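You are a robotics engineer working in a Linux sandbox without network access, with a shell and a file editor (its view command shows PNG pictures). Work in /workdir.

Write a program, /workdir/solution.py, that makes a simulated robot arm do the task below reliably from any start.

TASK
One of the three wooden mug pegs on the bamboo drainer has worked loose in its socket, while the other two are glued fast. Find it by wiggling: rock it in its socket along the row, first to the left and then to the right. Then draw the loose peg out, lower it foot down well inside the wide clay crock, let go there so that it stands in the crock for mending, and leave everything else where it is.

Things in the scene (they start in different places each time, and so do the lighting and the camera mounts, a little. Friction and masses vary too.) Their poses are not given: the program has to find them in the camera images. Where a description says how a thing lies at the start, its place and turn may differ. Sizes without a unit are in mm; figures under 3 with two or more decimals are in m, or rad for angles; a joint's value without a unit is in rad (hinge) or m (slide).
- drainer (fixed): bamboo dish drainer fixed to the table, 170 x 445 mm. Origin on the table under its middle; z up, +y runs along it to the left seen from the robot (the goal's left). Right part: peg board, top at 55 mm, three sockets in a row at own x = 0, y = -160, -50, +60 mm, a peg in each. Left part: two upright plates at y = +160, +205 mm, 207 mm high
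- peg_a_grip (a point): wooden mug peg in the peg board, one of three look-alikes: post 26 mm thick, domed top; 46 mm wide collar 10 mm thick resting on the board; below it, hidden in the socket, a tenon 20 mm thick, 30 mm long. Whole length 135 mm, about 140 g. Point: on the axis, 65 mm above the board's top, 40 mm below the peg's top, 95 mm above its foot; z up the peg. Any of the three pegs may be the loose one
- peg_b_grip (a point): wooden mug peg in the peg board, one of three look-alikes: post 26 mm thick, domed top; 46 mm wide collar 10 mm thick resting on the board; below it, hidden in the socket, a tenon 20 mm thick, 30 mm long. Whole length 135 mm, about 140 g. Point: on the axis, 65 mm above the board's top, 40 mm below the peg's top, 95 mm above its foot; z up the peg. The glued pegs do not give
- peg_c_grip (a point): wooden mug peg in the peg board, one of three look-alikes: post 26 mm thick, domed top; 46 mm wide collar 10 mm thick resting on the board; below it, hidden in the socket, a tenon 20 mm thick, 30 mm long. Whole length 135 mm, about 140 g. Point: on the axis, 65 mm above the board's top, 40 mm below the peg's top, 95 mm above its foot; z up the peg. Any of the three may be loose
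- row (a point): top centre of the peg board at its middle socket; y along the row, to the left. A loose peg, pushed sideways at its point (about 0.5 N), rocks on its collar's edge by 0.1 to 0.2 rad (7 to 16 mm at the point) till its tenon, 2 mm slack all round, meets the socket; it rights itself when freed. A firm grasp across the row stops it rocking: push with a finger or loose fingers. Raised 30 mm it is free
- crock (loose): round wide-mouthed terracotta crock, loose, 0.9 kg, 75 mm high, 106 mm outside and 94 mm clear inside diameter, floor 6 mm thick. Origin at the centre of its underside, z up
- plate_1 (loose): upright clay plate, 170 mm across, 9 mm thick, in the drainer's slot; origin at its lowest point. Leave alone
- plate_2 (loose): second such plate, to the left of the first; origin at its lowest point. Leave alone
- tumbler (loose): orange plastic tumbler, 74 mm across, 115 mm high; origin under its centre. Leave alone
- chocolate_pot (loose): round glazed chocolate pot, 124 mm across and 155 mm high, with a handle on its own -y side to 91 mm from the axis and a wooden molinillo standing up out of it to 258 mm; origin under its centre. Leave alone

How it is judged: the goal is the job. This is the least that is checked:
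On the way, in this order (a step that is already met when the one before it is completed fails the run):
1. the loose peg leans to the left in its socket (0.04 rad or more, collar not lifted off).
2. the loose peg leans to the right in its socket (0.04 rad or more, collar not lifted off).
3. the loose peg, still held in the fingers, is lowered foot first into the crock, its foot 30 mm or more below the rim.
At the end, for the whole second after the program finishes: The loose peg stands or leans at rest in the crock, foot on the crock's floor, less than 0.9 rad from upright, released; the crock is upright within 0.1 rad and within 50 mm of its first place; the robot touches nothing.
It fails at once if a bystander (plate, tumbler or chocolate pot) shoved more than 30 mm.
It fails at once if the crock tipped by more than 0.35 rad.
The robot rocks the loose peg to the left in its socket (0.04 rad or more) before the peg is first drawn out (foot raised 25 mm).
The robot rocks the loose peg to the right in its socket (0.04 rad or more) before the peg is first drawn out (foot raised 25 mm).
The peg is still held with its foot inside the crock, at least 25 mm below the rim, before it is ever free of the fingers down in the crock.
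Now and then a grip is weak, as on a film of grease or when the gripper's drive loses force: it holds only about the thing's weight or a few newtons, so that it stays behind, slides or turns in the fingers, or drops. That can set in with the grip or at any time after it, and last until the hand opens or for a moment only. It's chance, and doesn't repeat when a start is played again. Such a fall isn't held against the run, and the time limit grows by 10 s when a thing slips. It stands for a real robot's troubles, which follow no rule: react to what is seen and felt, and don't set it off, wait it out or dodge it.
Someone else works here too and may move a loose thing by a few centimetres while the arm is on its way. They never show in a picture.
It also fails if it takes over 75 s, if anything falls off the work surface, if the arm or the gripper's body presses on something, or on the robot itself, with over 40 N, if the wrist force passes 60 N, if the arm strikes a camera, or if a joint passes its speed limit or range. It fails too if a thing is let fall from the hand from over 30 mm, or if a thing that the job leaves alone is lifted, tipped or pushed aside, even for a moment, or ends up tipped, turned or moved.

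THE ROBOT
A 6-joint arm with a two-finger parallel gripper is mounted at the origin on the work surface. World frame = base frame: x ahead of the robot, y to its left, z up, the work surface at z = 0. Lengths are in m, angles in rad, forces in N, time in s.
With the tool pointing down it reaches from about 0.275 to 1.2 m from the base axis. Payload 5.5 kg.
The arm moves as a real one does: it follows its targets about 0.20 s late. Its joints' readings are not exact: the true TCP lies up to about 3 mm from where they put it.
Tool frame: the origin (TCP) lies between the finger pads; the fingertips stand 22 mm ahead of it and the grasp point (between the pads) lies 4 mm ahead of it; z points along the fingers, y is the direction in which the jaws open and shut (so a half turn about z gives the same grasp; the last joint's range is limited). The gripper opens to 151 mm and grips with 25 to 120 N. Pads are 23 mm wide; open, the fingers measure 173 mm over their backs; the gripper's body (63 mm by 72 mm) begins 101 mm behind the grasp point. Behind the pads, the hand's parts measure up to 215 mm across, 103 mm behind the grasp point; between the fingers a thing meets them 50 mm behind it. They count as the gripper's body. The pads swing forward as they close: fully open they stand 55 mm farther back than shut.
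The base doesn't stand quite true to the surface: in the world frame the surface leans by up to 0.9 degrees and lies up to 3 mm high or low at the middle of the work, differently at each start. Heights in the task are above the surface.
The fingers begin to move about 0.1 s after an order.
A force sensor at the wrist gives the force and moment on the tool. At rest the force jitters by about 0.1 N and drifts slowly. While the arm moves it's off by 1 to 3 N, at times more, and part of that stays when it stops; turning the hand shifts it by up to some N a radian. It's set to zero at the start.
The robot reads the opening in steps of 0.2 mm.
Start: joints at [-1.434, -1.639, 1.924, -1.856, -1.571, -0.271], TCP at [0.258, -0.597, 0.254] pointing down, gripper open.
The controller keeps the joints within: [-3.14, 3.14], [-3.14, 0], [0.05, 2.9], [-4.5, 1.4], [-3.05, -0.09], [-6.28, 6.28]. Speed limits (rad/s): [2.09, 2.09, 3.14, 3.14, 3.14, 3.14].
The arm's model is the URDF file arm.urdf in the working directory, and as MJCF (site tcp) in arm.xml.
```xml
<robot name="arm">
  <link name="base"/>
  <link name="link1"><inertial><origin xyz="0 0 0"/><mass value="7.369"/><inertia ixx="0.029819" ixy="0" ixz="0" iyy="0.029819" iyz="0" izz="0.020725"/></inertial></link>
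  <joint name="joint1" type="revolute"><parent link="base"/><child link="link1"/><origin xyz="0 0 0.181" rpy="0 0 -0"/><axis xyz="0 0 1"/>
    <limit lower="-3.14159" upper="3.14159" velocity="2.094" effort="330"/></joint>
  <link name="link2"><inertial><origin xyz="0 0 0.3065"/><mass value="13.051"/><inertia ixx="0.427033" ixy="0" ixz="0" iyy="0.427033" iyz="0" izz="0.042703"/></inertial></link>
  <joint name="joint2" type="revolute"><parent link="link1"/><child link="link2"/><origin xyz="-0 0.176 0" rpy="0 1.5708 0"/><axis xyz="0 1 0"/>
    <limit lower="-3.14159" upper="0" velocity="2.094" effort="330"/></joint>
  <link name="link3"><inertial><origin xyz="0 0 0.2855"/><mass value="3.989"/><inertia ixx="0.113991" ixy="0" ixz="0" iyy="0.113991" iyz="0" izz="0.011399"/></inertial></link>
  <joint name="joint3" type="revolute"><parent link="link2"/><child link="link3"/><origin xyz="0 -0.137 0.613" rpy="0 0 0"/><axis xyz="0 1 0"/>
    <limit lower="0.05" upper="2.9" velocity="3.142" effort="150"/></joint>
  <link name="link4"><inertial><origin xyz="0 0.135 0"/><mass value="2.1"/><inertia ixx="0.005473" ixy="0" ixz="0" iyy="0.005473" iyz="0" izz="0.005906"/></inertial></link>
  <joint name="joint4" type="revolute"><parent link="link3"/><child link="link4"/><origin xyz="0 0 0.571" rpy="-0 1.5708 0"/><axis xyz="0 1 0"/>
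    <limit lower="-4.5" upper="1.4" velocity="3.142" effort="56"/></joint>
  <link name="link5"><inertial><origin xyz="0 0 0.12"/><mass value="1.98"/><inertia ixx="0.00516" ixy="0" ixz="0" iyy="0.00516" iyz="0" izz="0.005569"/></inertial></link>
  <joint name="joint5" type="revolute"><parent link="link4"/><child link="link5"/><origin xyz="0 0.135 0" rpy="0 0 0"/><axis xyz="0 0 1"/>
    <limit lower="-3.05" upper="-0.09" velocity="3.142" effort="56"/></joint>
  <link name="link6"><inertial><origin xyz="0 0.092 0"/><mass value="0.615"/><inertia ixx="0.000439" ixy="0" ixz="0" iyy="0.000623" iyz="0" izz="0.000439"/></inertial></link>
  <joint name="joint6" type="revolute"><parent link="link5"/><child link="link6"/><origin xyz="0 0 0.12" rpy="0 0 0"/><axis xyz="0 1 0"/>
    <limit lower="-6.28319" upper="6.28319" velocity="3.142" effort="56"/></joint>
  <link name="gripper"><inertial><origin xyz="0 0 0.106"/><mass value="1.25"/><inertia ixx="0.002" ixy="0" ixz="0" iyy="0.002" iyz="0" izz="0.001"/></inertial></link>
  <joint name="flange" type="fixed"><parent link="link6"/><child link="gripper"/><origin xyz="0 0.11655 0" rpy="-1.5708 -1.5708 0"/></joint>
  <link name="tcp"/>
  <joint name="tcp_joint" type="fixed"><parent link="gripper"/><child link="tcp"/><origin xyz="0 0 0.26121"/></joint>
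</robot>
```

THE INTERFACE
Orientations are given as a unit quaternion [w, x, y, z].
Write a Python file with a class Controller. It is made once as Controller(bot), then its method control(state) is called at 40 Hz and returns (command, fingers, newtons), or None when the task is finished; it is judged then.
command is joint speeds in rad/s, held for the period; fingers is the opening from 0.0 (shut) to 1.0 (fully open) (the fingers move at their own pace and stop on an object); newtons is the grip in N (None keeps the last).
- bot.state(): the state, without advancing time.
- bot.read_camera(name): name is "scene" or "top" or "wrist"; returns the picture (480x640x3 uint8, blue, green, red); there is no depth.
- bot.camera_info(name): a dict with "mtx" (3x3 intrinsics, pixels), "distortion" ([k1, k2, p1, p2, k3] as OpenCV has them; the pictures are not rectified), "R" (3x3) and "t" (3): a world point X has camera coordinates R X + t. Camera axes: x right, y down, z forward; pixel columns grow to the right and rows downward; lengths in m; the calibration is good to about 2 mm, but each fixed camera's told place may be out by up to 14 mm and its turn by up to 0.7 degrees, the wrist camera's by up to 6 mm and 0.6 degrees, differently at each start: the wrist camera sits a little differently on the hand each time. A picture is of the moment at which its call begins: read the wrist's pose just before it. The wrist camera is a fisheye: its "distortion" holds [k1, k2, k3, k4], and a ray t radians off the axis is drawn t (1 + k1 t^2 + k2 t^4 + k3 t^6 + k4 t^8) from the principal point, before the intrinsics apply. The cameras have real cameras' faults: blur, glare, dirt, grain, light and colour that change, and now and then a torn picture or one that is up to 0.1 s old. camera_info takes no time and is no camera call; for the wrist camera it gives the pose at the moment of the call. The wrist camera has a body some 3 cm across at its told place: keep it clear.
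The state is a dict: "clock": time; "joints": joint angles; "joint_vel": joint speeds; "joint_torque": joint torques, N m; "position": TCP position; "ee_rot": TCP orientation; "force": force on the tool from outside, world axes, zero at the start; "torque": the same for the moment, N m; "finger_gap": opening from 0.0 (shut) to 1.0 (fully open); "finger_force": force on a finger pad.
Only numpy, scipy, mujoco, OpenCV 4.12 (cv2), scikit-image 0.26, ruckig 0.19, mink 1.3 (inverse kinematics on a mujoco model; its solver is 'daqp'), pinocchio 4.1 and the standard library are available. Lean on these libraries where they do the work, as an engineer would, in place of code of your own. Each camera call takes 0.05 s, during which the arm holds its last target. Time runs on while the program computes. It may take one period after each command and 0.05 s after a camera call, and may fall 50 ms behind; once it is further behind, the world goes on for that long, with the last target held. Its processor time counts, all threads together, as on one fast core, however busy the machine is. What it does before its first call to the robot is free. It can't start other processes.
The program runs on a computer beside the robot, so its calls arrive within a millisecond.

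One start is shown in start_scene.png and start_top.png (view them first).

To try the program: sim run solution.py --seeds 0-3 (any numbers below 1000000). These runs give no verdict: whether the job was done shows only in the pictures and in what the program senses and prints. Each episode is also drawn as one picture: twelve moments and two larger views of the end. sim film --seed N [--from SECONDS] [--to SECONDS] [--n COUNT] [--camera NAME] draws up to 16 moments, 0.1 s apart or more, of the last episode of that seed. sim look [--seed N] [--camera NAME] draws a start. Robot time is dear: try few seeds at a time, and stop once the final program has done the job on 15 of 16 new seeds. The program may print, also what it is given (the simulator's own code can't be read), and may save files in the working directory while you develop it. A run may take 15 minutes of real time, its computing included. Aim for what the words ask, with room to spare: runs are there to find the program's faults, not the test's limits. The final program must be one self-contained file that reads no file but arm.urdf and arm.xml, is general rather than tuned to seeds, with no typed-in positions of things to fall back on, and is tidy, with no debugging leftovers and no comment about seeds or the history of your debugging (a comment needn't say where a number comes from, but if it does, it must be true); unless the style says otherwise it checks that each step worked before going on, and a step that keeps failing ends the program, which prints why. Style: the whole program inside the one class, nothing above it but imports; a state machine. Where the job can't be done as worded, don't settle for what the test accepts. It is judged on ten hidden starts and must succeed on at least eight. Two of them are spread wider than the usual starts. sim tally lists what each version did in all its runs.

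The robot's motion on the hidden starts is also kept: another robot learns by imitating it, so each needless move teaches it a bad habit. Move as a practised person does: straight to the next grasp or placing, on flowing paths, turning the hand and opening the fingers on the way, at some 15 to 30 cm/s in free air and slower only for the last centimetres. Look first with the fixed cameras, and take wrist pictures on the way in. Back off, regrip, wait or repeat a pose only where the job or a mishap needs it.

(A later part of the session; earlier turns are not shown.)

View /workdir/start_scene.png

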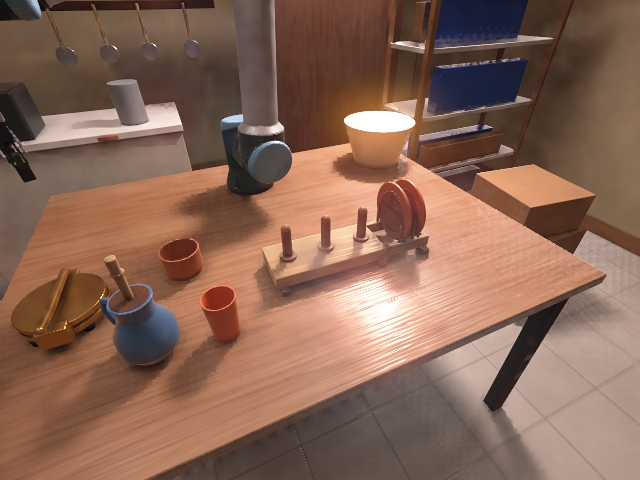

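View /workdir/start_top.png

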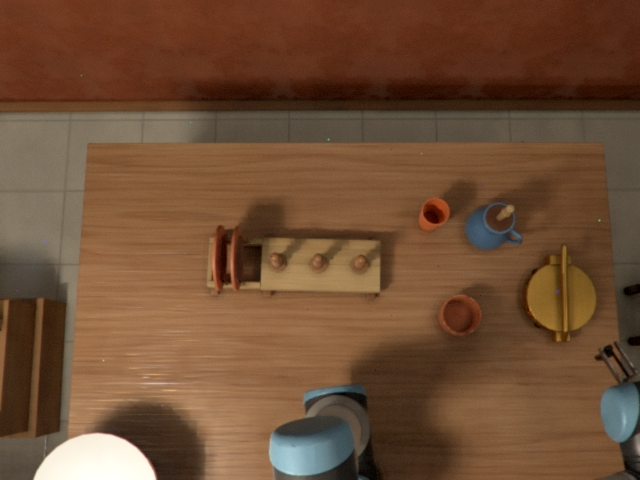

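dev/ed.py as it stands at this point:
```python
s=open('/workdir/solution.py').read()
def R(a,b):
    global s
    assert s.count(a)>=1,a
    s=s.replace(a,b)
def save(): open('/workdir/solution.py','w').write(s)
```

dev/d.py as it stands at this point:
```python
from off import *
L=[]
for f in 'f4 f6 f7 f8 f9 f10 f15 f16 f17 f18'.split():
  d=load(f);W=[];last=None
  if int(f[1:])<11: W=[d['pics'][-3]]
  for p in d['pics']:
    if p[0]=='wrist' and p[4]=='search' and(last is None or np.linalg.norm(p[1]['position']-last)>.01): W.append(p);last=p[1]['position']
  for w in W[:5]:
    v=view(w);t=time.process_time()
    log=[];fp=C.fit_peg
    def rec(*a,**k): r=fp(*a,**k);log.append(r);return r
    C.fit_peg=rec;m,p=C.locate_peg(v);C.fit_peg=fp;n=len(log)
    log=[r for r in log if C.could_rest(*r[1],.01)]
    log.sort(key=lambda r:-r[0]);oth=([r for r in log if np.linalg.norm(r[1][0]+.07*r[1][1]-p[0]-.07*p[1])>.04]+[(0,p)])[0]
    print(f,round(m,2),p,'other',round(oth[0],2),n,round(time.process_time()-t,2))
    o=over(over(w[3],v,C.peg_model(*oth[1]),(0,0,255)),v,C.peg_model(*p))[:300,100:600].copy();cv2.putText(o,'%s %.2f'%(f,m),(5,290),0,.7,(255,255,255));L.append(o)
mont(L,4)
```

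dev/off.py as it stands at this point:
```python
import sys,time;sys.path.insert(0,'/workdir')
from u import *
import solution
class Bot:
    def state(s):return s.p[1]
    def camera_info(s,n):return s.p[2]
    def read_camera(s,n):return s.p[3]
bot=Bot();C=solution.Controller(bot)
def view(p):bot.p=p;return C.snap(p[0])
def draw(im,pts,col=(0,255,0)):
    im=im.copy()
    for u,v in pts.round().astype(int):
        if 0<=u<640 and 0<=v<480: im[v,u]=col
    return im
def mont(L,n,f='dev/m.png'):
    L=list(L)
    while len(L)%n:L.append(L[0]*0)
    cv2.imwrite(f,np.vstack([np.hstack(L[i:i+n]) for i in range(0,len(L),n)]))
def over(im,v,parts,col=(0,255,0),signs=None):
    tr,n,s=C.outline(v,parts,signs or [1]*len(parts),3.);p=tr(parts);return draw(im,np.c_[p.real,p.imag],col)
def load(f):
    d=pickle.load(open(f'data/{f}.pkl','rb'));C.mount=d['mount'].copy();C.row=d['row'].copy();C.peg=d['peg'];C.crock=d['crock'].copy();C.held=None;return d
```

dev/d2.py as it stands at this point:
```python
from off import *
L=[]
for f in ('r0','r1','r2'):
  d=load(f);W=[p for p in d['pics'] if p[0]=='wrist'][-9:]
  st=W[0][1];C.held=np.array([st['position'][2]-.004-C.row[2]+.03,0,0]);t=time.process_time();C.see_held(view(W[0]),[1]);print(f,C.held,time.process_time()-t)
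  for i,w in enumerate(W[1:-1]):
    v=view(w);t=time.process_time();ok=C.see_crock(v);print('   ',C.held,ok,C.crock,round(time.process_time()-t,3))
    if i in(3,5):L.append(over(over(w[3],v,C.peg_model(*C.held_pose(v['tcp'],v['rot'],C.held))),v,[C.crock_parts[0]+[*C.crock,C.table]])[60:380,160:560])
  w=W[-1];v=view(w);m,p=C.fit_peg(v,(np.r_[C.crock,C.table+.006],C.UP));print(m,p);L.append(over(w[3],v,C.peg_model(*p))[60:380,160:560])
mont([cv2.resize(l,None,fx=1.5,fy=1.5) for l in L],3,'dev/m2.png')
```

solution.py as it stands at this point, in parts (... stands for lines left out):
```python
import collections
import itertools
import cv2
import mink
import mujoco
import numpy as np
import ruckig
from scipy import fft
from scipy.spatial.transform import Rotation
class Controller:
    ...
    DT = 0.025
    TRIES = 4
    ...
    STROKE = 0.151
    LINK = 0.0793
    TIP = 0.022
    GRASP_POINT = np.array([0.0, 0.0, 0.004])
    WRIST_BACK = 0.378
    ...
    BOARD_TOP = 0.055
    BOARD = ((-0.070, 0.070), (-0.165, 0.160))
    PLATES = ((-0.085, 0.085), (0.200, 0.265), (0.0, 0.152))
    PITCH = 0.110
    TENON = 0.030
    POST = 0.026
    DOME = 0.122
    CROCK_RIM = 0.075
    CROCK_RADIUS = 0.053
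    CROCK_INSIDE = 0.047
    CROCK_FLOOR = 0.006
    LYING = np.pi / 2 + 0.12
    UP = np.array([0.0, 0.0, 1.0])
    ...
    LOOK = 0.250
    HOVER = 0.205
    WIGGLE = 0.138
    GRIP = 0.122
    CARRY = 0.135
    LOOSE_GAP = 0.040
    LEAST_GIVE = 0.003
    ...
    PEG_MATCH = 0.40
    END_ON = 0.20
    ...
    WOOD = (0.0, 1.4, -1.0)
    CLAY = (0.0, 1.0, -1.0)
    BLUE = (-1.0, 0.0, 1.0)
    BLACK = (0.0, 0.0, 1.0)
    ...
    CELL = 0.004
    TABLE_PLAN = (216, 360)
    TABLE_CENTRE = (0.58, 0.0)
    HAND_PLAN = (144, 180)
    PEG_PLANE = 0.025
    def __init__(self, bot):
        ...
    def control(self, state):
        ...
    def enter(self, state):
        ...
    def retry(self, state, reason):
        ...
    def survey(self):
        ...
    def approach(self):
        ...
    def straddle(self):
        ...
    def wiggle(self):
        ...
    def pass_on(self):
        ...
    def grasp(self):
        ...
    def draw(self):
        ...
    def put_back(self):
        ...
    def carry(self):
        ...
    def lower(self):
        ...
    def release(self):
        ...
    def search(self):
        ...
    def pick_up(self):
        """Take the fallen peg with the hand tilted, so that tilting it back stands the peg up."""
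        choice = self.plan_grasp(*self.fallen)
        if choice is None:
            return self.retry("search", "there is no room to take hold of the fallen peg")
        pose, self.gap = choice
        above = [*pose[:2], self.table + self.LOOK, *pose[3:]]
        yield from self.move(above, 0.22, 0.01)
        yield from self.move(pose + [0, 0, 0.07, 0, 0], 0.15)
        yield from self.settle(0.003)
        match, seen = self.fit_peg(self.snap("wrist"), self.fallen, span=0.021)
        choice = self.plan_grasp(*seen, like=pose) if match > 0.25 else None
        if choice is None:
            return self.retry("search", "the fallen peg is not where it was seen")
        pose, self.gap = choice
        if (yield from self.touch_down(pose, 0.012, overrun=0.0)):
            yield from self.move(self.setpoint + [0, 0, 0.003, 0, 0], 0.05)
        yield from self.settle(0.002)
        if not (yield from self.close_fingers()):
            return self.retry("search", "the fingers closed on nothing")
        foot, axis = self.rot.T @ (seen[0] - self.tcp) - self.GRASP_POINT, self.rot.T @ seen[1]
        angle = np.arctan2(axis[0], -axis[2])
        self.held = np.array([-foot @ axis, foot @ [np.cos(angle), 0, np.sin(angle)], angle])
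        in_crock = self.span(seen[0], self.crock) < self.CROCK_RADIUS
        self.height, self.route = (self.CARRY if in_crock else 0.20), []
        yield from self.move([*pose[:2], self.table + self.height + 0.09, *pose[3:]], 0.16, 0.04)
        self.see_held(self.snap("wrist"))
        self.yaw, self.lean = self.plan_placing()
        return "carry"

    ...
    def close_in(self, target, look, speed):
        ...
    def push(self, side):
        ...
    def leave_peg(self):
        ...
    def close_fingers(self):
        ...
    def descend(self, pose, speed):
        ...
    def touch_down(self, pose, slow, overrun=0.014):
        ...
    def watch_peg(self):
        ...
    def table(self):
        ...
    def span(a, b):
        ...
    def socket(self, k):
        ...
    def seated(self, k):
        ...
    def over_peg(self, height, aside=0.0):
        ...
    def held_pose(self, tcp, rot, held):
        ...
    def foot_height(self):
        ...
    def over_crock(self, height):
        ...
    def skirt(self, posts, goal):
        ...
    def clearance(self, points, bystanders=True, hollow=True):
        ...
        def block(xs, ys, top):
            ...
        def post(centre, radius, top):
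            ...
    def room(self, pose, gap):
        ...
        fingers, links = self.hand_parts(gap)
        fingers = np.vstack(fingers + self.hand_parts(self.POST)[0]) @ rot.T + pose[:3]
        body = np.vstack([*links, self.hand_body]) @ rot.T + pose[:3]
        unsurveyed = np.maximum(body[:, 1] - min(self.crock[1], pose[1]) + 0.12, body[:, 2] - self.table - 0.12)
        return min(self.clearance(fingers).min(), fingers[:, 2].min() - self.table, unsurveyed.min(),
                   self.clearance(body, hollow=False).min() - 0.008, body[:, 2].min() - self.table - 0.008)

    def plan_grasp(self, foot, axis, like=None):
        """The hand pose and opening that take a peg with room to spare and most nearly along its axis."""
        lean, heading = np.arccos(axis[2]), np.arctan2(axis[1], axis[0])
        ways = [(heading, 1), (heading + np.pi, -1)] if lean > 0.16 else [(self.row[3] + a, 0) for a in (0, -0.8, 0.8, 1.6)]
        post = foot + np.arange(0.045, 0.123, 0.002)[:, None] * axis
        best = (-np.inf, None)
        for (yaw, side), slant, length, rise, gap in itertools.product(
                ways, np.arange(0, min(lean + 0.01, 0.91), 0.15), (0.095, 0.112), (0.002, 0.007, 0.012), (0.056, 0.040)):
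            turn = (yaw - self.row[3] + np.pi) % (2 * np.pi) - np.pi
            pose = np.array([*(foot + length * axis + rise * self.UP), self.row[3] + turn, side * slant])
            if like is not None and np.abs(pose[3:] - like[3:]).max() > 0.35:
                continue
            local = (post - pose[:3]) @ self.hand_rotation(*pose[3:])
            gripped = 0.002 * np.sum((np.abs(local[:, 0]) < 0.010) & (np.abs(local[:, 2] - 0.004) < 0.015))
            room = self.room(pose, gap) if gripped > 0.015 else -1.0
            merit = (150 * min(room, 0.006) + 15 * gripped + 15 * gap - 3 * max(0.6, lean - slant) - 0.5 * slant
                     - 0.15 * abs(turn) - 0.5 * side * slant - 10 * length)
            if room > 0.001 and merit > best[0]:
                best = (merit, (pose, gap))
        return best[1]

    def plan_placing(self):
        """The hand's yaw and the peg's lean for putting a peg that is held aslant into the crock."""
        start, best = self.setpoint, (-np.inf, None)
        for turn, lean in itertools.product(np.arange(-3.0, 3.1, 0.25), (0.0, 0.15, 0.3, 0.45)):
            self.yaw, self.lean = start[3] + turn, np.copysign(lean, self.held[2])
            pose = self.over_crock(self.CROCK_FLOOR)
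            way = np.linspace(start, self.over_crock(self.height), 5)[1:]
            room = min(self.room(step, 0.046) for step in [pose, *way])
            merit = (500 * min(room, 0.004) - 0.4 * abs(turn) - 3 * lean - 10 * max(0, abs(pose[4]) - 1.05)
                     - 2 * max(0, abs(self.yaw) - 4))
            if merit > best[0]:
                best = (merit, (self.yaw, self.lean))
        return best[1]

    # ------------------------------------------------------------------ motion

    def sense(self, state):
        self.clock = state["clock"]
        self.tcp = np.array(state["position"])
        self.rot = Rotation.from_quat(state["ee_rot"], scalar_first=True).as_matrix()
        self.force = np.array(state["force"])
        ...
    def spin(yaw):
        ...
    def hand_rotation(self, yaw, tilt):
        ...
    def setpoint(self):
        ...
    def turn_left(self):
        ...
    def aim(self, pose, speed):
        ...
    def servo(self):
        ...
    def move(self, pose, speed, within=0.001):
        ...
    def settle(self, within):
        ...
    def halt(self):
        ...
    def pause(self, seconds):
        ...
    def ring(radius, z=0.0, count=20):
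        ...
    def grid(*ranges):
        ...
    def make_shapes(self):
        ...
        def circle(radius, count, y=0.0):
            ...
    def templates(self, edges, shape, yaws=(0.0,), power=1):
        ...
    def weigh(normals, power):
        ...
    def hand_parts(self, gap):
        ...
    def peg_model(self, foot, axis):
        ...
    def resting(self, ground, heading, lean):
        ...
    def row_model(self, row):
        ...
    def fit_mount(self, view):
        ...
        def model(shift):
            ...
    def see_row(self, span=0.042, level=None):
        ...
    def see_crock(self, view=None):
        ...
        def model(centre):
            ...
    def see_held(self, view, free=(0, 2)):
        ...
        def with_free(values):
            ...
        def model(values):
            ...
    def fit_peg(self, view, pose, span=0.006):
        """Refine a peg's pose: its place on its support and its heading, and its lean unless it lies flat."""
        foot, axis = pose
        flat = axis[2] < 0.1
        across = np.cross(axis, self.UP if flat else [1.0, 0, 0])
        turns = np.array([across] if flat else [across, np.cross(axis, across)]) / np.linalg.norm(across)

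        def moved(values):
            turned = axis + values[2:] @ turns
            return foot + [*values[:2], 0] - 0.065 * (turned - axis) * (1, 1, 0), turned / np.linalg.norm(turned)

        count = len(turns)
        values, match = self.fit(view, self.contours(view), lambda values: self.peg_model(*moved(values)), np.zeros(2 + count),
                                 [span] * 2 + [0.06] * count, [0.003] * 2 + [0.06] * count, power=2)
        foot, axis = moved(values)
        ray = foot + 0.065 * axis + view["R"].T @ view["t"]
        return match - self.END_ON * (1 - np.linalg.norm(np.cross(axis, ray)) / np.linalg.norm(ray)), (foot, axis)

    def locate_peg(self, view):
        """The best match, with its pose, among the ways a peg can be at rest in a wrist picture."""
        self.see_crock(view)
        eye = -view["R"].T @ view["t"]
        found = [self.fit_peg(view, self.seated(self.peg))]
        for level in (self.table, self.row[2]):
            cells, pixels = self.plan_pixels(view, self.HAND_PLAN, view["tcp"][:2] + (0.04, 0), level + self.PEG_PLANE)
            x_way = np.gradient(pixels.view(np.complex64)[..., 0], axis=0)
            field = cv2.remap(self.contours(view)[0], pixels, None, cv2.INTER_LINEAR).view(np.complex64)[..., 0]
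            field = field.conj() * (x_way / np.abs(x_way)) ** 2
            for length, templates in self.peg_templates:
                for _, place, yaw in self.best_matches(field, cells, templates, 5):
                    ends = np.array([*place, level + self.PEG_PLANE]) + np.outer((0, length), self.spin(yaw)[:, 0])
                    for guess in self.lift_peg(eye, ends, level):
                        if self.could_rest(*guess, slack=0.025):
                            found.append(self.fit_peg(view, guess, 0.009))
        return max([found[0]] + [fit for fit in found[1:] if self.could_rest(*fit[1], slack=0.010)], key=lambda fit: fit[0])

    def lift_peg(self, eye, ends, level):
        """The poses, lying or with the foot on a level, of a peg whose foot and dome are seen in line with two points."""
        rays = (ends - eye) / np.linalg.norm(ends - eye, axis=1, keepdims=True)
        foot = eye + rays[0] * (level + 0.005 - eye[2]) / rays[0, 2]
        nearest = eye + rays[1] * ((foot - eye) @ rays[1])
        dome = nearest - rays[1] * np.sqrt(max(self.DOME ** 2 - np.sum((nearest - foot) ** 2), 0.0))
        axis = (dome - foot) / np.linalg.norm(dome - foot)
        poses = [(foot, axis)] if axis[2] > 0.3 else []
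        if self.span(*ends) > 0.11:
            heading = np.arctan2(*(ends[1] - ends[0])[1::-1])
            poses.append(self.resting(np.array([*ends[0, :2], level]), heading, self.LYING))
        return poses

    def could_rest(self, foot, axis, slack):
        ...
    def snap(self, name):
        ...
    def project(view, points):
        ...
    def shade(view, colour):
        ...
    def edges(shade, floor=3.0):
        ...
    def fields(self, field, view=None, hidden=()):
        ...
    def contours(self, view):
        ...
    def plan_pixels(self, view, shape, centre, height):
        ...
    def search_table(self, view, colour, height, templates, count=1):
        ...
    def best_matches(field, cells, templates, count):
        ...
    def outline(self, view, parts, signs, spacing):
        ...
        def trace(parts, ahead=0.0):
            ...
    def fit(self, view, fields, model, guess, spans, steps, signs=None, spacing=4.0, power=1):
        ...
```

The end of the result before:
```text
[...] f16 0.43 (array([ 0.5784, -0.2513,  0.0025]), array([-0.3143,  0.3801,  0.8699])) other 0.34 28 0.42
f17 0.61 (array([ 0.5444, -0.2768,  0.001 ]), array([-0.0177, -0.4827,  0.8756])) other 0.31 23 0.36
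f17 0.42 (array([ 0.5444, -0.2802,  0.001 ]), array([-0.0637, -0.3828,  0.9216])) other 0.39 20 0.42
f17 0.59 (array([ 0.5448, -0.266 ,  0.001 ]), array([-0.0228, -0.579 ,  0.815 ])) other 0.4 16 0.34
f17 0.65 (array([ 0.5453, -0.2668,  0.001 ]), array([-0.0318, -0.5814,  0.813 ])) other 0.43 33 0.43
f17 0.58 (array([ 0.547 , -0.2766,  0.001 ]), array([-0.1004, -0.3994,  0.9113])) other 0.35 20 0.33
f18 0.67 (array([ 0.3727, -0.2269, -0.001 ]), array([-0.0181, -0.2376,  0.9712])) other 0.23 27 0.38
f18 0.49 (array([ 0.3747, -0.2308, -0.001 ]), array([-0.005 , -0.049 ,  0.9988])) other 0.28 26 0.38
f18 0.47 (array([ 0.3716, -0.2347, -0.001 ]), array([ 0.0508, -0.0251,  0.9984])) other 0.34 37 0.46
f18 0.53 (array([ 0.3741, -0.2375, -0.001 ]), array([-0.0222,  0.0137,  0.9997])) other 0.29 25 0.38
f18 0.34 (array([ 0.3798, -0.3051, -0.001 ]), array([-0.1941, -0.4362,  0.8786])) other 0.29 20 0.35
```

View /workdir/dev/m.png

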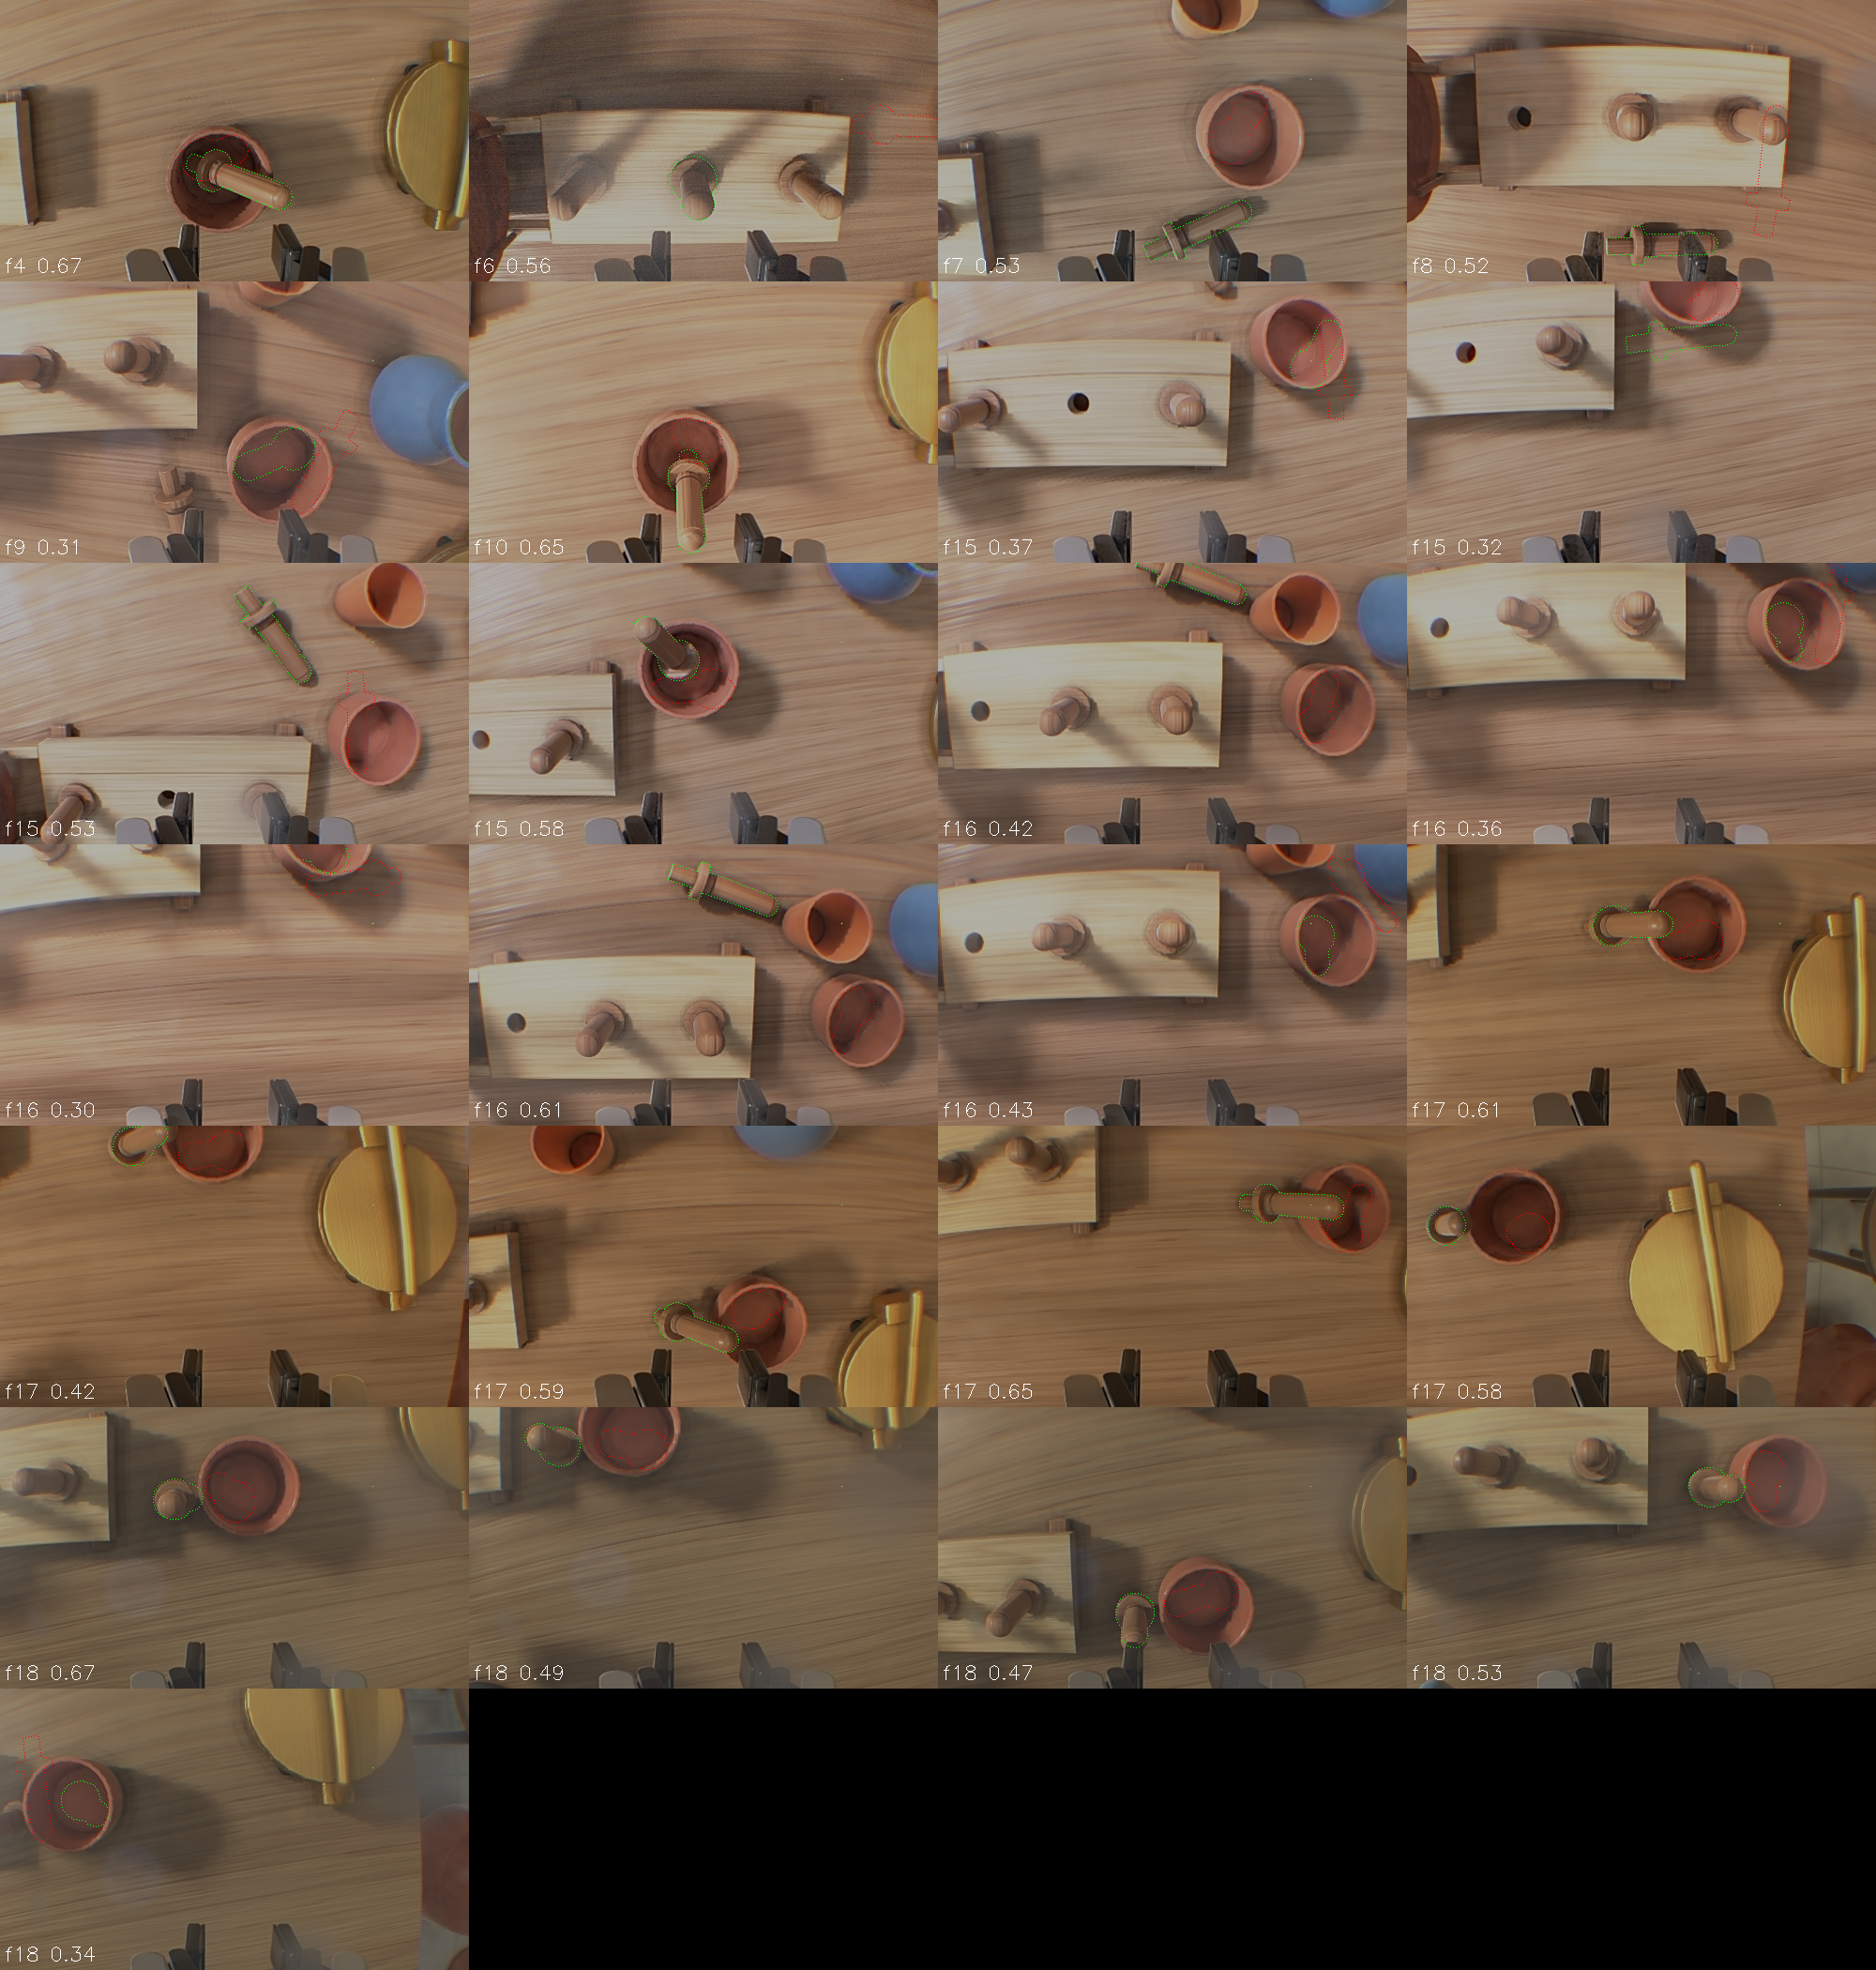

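```bash
cd /workdir/dev; cat >> ed.py <<'E'
def between(a,b,new):
    global s
    i=s.index(a);j=s.index(b,i);s=s[:i]+new+s[j:]
E
python - <<'E'
from ed import R,save,between
R('''        return max([found[0]] + [fit for fit in found[1:] if self.could_rest(*fit[1], slack=0.010)], key=lambda fit: fit[0])
''','''        hue = self.shade(view, self.CLAY)

        def hue_at(points):
            return np.median(cv2.remap(hue, self.project(view, points)[None], None, cv2.INTER_LINEAR, borderValue=-9.0))

        clay = hue_at(self.ring(0.035, self.table + 0.04) + [*self.crock, 0])
        found[1:] = [(match, (foot, axis)) for match, (foot, axis) in found[1:] if self.could_rest(foot, axis, slack=0.010)
                     and hue_at(foot + np.linspace(0.06, self.DOME, 12)[:, None] * axis) > clay + 0.10]
        return max(found, key=lambda fit: fit[0])
''')
R("[span] * 2 + [0.06] * count","[span] * 2 + [10 * span] * count")
between('''        choice = self.plan_grasp(*self.fallen)''','''        if (yield from self.touch_down(pose, 0.012''','''        for looks in range(4):
            choice = self.plan_grasp(*self.fallen)
            if choice is None:
                return self.retry("search", "there is no room to take hold of the fallen peg")
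            pose, self.gap = choice
            if looks and np.abs(pose - self.setpoint)[3:].max() < 0.2:
                break
            yield from self.move([*self.setpoint[:2], self.table + self.LOOK, *self.setpoint[3:]], 0.2, 0.05)
            yield from self.move([*pose[:2], self.table + self.LOOK, *pose[3:]], 0.22, 0.01)
            yield from self.move(pose + [0, 0, 0.08, 0, 0], 0.15)
            yield from self.settle(0.003)
            match, self.fallen = self.fit_peg(self.snap("wrist"), self.fallen, span=0.021)
            if match < 0.8 * self.PEG_MATCH:
                return self.retry("search", "the fallen peg is not where it was seen")
        else:
            return self.retry("search", "the fallen peg does not keep still")
''')
R("self.rot.T @ (seen[0] - self.tcp) - self.GRASP_POINT, self.rot.T @ seen[1]","self.rot.T @ (self.fallen[0] - self.tcp) - self.GRASP_POINT, self.rot.T @ self.fallen[1]")
R("self.span(seen[0], self.crock)","self.span(self.fallen[0], self.crock)")
R("def plan_grasp(self, foot, axis, like=None):","def plan_grasp(self, foot, axis):")
R('''            if like is not None and np.abs(pose[3:] - like[3:]).max() > 0.35:
                continue
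''','')
R('''                     - 0.15 * abs(turn) - 0.5 * side * slant - 10 * length)''','''                     - 0.5 * side * slant - 10 * length - 0.2 * np.abs(pose - self.setpoint)[3:].sum())''')
save()
E
cd ..; export OMP_NUM_THREADS=1 OPENBLAS_NUM_THREADS=1; python dev/d.py | cut -c1-100
cat > dev/d2.py <<'E'
from off import *
for f,foot,axis in (('f4',[ 0.4287, -0.2058,  0.002 ],[-0.265 , -0.6831,  0.6806]),('f7',[ 0.4003, -0.1349,  0.0245],[ 0.2898, -0.9496, -0.1195]),('f8',[0.4415, 0.248 , 0.0205],[ 0.0983, -0.988 , -0.1194]),('f10',[ 0.3591, -0.2447,  0.0025],[-0.4637,  0.06  ,  0.8839]),('f15',[ 0.7667, -0.0325,  0.021 ],[-0.8799, -0.4599, -0.1196]),('f16',[ 0.7433, -0.0318,  0.0255],[-0.3606, -0.925 , -0.1197]),('f17',[ 0.5444, -0.2768,  0.001 ],[-0.0177, -0.4827,  0.8756]),('f18',[ 0.3741, -0.2375, -0.001 ],[-0.0222,  0.0137,  0.9997]),('f8',[0.40, 0.248 , 0.0205],[ -0.988,0.098 , -0.1194]),('f8',[0.36, 0.248 , 0.0205],[ 0.988,0.098 , -0.1194])):
    d=load(f);keep=C.row.copy(),C.crock.copy()
    bot.read_camera=lambda n:[p for p in d['pics'] if p[0]==n][0][3];bot.camera_info=lambda n:[p for p in d['pics'] if p[0]==n][0][2];bot.p=d['pics'][0]
    list(C.survey());e=keep[0][:2]-C.row[:2];C.pot=C.pot+e;C.tumbler=C.tumbler+e;C.row,C.crock=keep
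    C.plan.current_position=[foot[0],foot[1],.25,C.row[3],0];t=time.process_time()
    foot=np.array(foot);axis=np.array(axis);g=C.plan_grasp(foot,axis);print(f,C.pot,C.tumbler,g,round(time.process_time()-t,2))
    if g:
        p=g[0];R=C.hand_rotation(*p[3:]);fo,ax=R.T@(foot-p[:3])-C.GRASP_POINT,R.T@axis;a=np.arctan2(ax[0],-ax[2]);C.held=np.array([-fo@ax,fo@[np.cos(a),0,np.sin(a)],a]);C.height=.2
        C.plan.current_position=[*p[:2],.25,*p[3:]];t=time.process_time();C.yaw,C.lean=C.plan_placing();q=C.over_crock(.006);print('     ',C.held,q,C.lean,C.room(q,.046),round(time.process_time()-t,2))
E
python dev/d2.py
```

```text
f4 0.67 (array([ 0.4289, -0.2066,  0.002 ]), array([-0.2603, -0.6691,  0.6961])) other 0.29 20 0.43
f6 0.56 (array([0.5046, 0.1698, 0.025 ]), array([0.0075, 0.    , 1.    ])) other 0.18 18 0.4
f7 0.53 (array([ 0.4003, -0.1349,  0.0245]), array([ 0.2898, -0.9496, -0.1195])) other 0.4 25 0.89
f8 0.52 (array([0.4415, 0.248 , 0.0205]), array([ 0.0983, -0.988 , -0.1194])) other 0.27 20 0.72
f9 0.12 (array([0.6343, 0.1021, 0.0185]), array([ 0.1105, -0.1546,  0.9818])) other 0.31 5 0.3
f10 0.65 (array([ 0.3591, -0.2447,  0.0025]), array([-0.4637,  0.06  ,  0.8839])) other 0.39 29 0.57
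f15 0.3 (array([ 0.5474, -0.1329,  0.076 ]), array([ 0.1872,  0.975 , -0.1197])) other 0.37 31 0.53
f15 0.32 (array([ 0.512 , -0.0807,  0.021 ]), array([-0.0375, -0.9921, -0.1196])) other 0.27 33 0.51
f15 0.55 (array([ 0.7668, -0.0321,  0.021 ]), array([-0.8821, -0.4564, -0.117 ])) other 0.34 11 0.33
f15 0.58 (array([ 0.5662, -0.1627, -0.002 ]), array([0.4325, 0.2729, 0.8593])) other 0.36 30 0.49
f16 0.43 (array([ 0.7461, -0.0331,  0.0255]), array([-0.3823, -0.9166, -0.117 ])) other 0.4 17 0.45
f16 0.21 (array([ 0.5645, -0.2857,  0.0255]), array([-0.0118, -0.9928, -0.1194])) other 0.38 32 0.53
f16 0.3 (array([ 0.5462, -0.2788,  0.0025]), array([-0.0776,  0.5688,  0.8188])) other 0.29 23 0.45
f16 0.62 (array([ 0.7459, -0.0326,  0.0255]), array([-0.3626, -0.9247, -0.1164])) other 0.42 13 0.37
f16 0.34 (array([ 0.6666, -0.2848,  0.0025]), array([-0.6337, -0.1308,  0.7624])) other 0.41 28 0.52
f17 0.6 (array([ 0.5436, -0.276 ,  0.001 ]), array([-0.0102, -0.4893,  0.872 ])) other 0.33 23 0.47
f17 0.42 (array([ 0.5471, -0.2752,  0.001 ]), array([-0.0461, -0.5038,  0.8626])) other 0.39 20 0.44
f17 0.59 (array([ 0.5448, -0.266 ,  0.001 ]), array([-0.0228, -0.579 ,  0.815 ])) other 0.4 16 0.41
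f17 0.65 (array([ 0.5453, -0.2668,  0.001 ]), array([-0.0318, -0.5814,  0.813 ])) other 0.43 33 0.49
f17 0.59 (array([ 0.5455, -0.2718,  0.001 ]), array([-0.0547, -0.5082,  0.8595])) other 0.35 20 0.41
f18 0.67 (array([ 0.3727, -0.2269, -0.001 ]), array([-0.0181, -0.2376,  0.9712])) other 0.21 27 0.51
f18 0.49 (array([ 0.3747, -0.2308, -0.001 ]), array([-0.005 , -0.049 ,  0.9988])) other 0.3 26 0.49
f18 0.12 (array([0.4543, 0.0905, 0.019 ]), array([0.0222, 0.1483, 0.9887])) other 0.47 37 0.56
f18 0.31 (array([ 0.3877, -0.229 , -0.001 ]), array([-0.4947, -0.2943,  0.8177])) other 0.29 25 0.46
f18 0.27 (array([ 0.3687, -0.2722, -0.001 ]), array([0.0196, 0.3273, 0.9447])) other 0.37 20 0.44
f4 [ 0.654  -0.4021] [ 0.754  -0.2341] None 0.12
f7 [ 0.7176 -0.3799] [ 0.6696 -0.2239] None 0.13
f8 [ 0.6868 -0.4037] [ 0.7268 -0.2597] (array([ 0.4508,  0.1541,  0.0212,  1.67  , -0.9   ]), 0.056) 0.26
      [ 0.0908 -0.0091 -0.7905] [ 0.4056 -0.2639  0.0921  1.67    0.7905] -0.0 0.01281701362372395 0.69
f10 [ 0.7125 -0.4036] [ 0.7005 -0.2556] (array([ 0.315 , -0.239 ,  0.0985, -0.1287, -0.15  ]), 0.056) 0.09
      [ 0.1018 -0.0043 -0.3366] [ 0.3703 -0.2463  0.1091 -0.1287  0.3366] -0.0 0.016525283399702093 0.63
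f15 [ 0.6976 -0.4176] [ 0.7416 -0.1816] (array([ 0.6831, -0.0762,  0.0216,  0.4816, -0.6   ]), 0.056) 0.16
      [ 0.0917 -0.0084 -1.0907] [ 0.5813 -0.1567  0.0926  0.4816  1.0907] -0.0 0.007482164727394769 0.71
f16 [ 0.6899 -0.3664] [ 0.6819 -0.1904] (array([ 0.709 , -0.1197,  0.0261,  1.1991, -0.    ]), 0.04) 0.25
      [ 0.094  -0.0079 -1.6908] [ 0.5711 -0.2639  0.0929  2.1991  1.2408] -0.45 0.004795947166518474 0.74
f17 [ 0.7836 -0.4047] [ 0.7596 -0.1967] (array([ 0.5427, -0.3227,  0.0912,  1.5341, -0.3   ]), 0.056) 0.07
      [ 0.0972 -0.0026 -0.2041] [ 0.5414 -0.3816  0.1031  1.5341  0.2041] -0.0 0.012773641201533056 0.39
f18 [ 0.6634 -0.3555] [ 0.7434 -0.2555] (array([ 0.372 , -0.2362,  0.101 , -0.185 ,  0.    ]), 0.056) 0.04
      [ 0.098  -0.0001 -0.0243] [ 0.3703 -0.3132  0.102  -0.185   0.    ] -0.0 0.015388193702081596 0.37
f8 [ 0.6868 -0.4037] [ 0.7268 -0.2597] (array([ 0.3061,  0.2573,  0.0212, -0.0989, -0.45  ]), 0.056) 0.08
      [ 0.0923 -0.0081 -1.2405] [ 0.409  -0.2754  0.0928  0.1511  1.0905] -0.15 0.005469776107706721 0.34
f8 [ 0.6868 -0.4037] [ 0.7268 -0.2597] (array([0.4539, 0.2573, 0.0212, 0.0989, 0.15  ]), 0.056) 0.13
      [0.0934 0.0079 1.5405] [ 0.4144 -0.2607  0.0879  1.0989 -1.0905] 0.45 0.003549709759466557 0.29
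```

```bash
cd /workdir/dev; python - <<'E'
from ed import R,save,between
between('''        hue = self.shade(view, self.CLAY)''','''    def lift_peg''','''        return max(found, key=lambda fit: fit[0])

    def is_clay(self, view, foot, axis):
        """Whether what looks like a peg in the crock has the crock's own colour, and so is only a shadow."""
        if self.span(foot, self.crock) > self.CROCK_RADIUS:
            return False
        hue = self.shade(view, self.CLAY)
        post, clay = (np.median(cv2.remap(hue, self.project(view, points)[None], None, cv2.INTER_LINEAR))
                      for points in (foot + np.linspace(0.06, self.DOME, 12)[:, None] * axis,
                                     self.ring(0.035, self.table + 0.04) + [*self.crock, 0]))
        return post - clay < 0.25 * (np.median(hue[:240:8, ::8]) - clay)

''')
R('''                        if self.could_rest(*guess, slack=0.025):
                            found.append(self.fit_peg(view, guess, 0.009))
''','''                        if self.could_rest(*guess, slack=0.025):
                            match, pose = self.fit_peg(view, guess, 0.009)
                            if self.could_rest(*pose, slack=0.010) and not self.is_clay(view, *pose):
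                                found.append((match, pose))
''')
R('''        foot = eye + rays[0] * (level + 0.005 - eye[2]) / rays[0, 2]
''','''        floor = self.CROCK_FLOOR * (self.span(ends[0], self.crock) < self.CROCK_INSIDE)
        foot = eye + rays[0] * (level + floor + 0.005 - eye[2]) / rays[0, 2]
''')
R("(0.095, 0.112), (0.002, 0.007, 0.012)","(0.095, 0.108, 0.120), (0.002, 0.007, 0.012, 0.018)")
between("        start, best = self.setpoint, (-np.inf, None)","    # ------------------------------------------------------------------ motion",'''        start, tried = self.setpoint, []
        options = itertools.product(np.arange(-3.0, 3.1, 0.25), (0.0, 0.15, 0.3, 0.45))
        for turn, lean in sorted(options, key=lambda o: 0.4 * abs(o[0]) + 3 * o[1] + 10 * max(0, abs(self.held[2]) - o[1] - 1.05)):
            self.yaw, self.lean = start[3] + turn, np.copysign(lean, self.held[2])
            room = self.room(self.over_crock(self.CROCK_FLOOR), 0.046)
            if room > 0:
                room = min(room, *[self.room(pose, 0.046) for pose in np.linspace(start, self.over_crock(self.height), 5)[1:]])
            if room > 0.003:
                return self.yaw, self.lean
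            tried.append((room, self.yaw, self.lean))
        return max(tried)[1:]

''')
save()
E
cd ..; export OMP_NUM_THREADS=1 OPENBLAS_NUM_THREADS=1; python dev/d.py | cut -c1-100; sed -i 's/-0.2058,  0.002 /-0.2058,  0.008 /' dev/d2.py; cat >> dev/d2.py <<'E'
d=load('f7');print(C.crock,C.table,C.row)
p=np.array([.428,-.225,.025,np.arctan2(-.95,.29)+np.pi,0]);print(C.room(p,.056))
E
python dev/d2.py
```

```text
f4 0.72 (array([ 0.4294, -0.2066,  0.008 ]), array([-0.2463, -0.6646,  0.7054])) other 0.3 20 0.89
f6 0.56 (array([0.5046, 0.1698, 0.025 ]), array([0.0075, 0.    , 1.    ])) other 0.18 18 0.71
f7 0.53 (array([ 0.4003, -0.1349,  0.0245]), array([ 0.2898, -0.9496, -0.1195])) other 0.43 25 0.58
f8 0.52 (array([0.4415, 0.248 , 0.0205]), array([ 0.0983, -0.988 , -0.1194])) other 0.27 20 0.43
f9 0.3 (array([ 0.6432, -0.3703,  0.0215]), array([-0.955 ,  0.2714, -0.1197])) other 0.29 5 0.33
f10 0.67 (array([ 0.3576, -0.243 ,  0.0085]), array([-0.3815,  0.0387,  0.9235])) other 0.36 29 0.51
f15 0.35 (array([ 0.4722, -0.2101,  0.021 ]), array([ 0.9851, -0.1238, -0.1196])) other 0.37 31 0.87
f15 0.32 (array([ 0.512 , -0.0807,  0.021 ]), array([-0.0375, -0.9921, -0.1196])) other 0.27 33 0.55
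f15 0.55 (array([ 0.7668, -0.0321,  0.021 ]), array([-0.8821, -0.4564, -0.117 ])) other 0.34 11 0.36
f15 0.54 (array([ 0.5668, -0.1632,  0.004 ]), array([0.4189, 0.2758, 0.8651])) other 0.36 30 0.56
f16 0.43 (array([ 0.7461, -0.0331,  0.0255]), array([-0.3823, -0.9166, -0.117 ])) other 0.38 17 0.83
f16 0.34 (array([ 0.647 , -0.332 ,  0.0255]), array([-0.9736,  0.1945, -0.1197])) other 0.36 32 1.0
f16 0.29 (array([ 0.5273, -0.3619,  0.0025]), array([-0.1789,  0.9672,  0.18  ])) other 0.3 23 0.81
f16 0.62 (array([ 0.7459, -0.0326,  0.0255]), array([-0.3626, -0.9247, -0.1164])) other 0.43 13 0.35
f16 0.34 (array([ 0.6666, -0.2848,  0.0025]), array([-0.6337, -0.1308,  0.7624])) other 0.42 28 0.5
f17 0.6 (array([ 0.5436, -0.276 ,  0.001 ]), array([-0.0102, -0.4893,  0.872 ])) other 0.33 23 0.45
f17 0.42 (array([ 0.5471, -0.2752,  0.001 ]), array([-0.0461, -0.5038,  0.8626])) other 0.39 20 0.44
f17 0.59 (array([ 0.5448, -0.266 ,  0.001 ]), array([-0.0228, -0.579 ,  0.815 ])) other 0.38 16 0.39
f17 0.65 (array([ 0.5453, -0.2668,  0.001 ]), array([-0.0318, -0.5814,  0.813 ])) other 0.43 33 0.57
f17 0.59 (array([ 0.5455, -0.2718,  0.001 ]), array([-0.0547, -0.5082,  0.8595])) other 0.35 20 0.42
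f18 0.67 (array([ 0.3727, -0.2269, -0.001 ]), array([-0.0181, -0.2376,  0.9712])) other 0.23 27 0.85
f18 0.49 (array([ 0.3747, -0.2308, -0.001 ]), array([-0.005 , -0.049 ,  0.9988])) other 0.3 26 0.72
f18 0.47 (array([ 0.3716, -0.2347, -0.001 ]), array([ 0.0508, -0.0251,  0.9984])) other 0.37 37 0.6
f18 0.53 (array([ 0.3741, -0.2375, -0.001 ]), array([-0.0222,  0.0137,  0.9997])) other 0.3 25 0.67
f18 0.29 (array([ 0.468 , -0.2717,  0.022 ]), array([-0.9796,  0.162 , -0.1191])) other 0.35 20 0.81
f4 [ 0.654  -0.4021] [ 0.754  -0.2341] (array([ 0.3969, -0.2878,  0.0967,  1.2007, -0.3   ]), 0.056) 0.18
      [ 0.1213 -0.0031 -0.5222] [ 0.4196 -0.2351  0.1278  1.2007  0.5222] -0.0 0.03326352896017916 0.01
f7 [ 0.7176 -0.3799] [ 0.6696 -0.2239] None 0.24
f8 [ 0.6868 -0.4037] [ 0.7268 -0.2597] (array([ 0.4508,  0.1541,  0.0212,  1.67  , -0.9   ]), 0.056) 0.21
      [ 0.0908 -0.0091 -0.7905] [ 0.4056 -0.2639  0.0921  1.67    0.7905] -0.0 0.01281701362372395 0.01
f10 [ 0.7125 -0.4036] [ 0.7005 -0.2556] (array([ 0.315 , -0.239 ,  0.0985, -0.1287, -0.15  ]), 0.056) 0.09
      [ 0.1018 -0.0043 -0.3366] [ 0.3703 -0.2463  0.1091 -0.1287  0.3366] -0.0 0.016525283399702093 0.01
f15 [ 0.6976 -0.4176] [ 0.7416 -0.1816] (array([ 0.6831, -0.0762,  0.0216,  0.4816, -0.6   ]), 0.056) 0.2
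      [ 0.0917 -0.0084 -1.0907] [ 0.5813 -0.1567  0.0926  0.4816  1.0907] -0.0 0.007482164727394769 0.0
f16 [ 0.6899 -0.3664] [ 0.6819 -0.1904] (array([ 0.709 , -0.1197,  0.0321,  1.1991, -0.    ]), 0.056) 0.21
      [ 0.0933 -0.0139 -1.6908] [ 0.5677 -0.2593  0.0949  2.1991  1.2408] -0.45 0.0067402748562626486 0.02
f17 [ 0.7836 -0.4047] [ 0.7596 -0.1967] (array([ 0.5427, -0.3227,  0.0912,  1.5341, -0.3   ]), 0.056) 0.18
      [ 0.0972 -0.0026 -0.2041] [ 0.5414 -0.3816  0.1031  1.5341  0.2041] -0.0 0.012773641201533056 0.0
f18 [ 0.6634 -0.3555] [ 0.7434 -0.2555] (array([ 0.372 , -0.2362,  0.101 , -0.185 ,  0.    ]), 0.056) 0.06
      [ 0.098  -0.0001 -0.0243] [ 0.3703 -0.3132  0.102  -0.185   0.    ] -0.0 0.015388193702081596 0.0
f8 [ 0.6868 -0.4037] [ 0.7268 -0.2597] (array([ 0.3061,  0.2573,  0.0212, -0.0989, -0.45  ]), 0.056) 0.24
      [ 0.0923 -0.0081 -1.2405] [ 0.409  -0.2754  0.0928  0.1511  1.0905] -0.15 0.005469776107706721 0.01
f8 [ 0.6868 -0.4037] [ 0.7268 -0.2597] (array([0.4539, 0.2573, 0.0272, 0.0989, 0.3   ]), 0.056) 0.21
      [0.0921 0.0139 1.3905] [ 0.416  -0.2694  0.0899  0.5989 -0.9405] 0.45 0.00835393906479747 0.02
[ 0.5296 -0.2559] -0.003499999999999996 [ 0.4936  0.2121  0.0515 -0.1075]
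-0.011640247175205246
```

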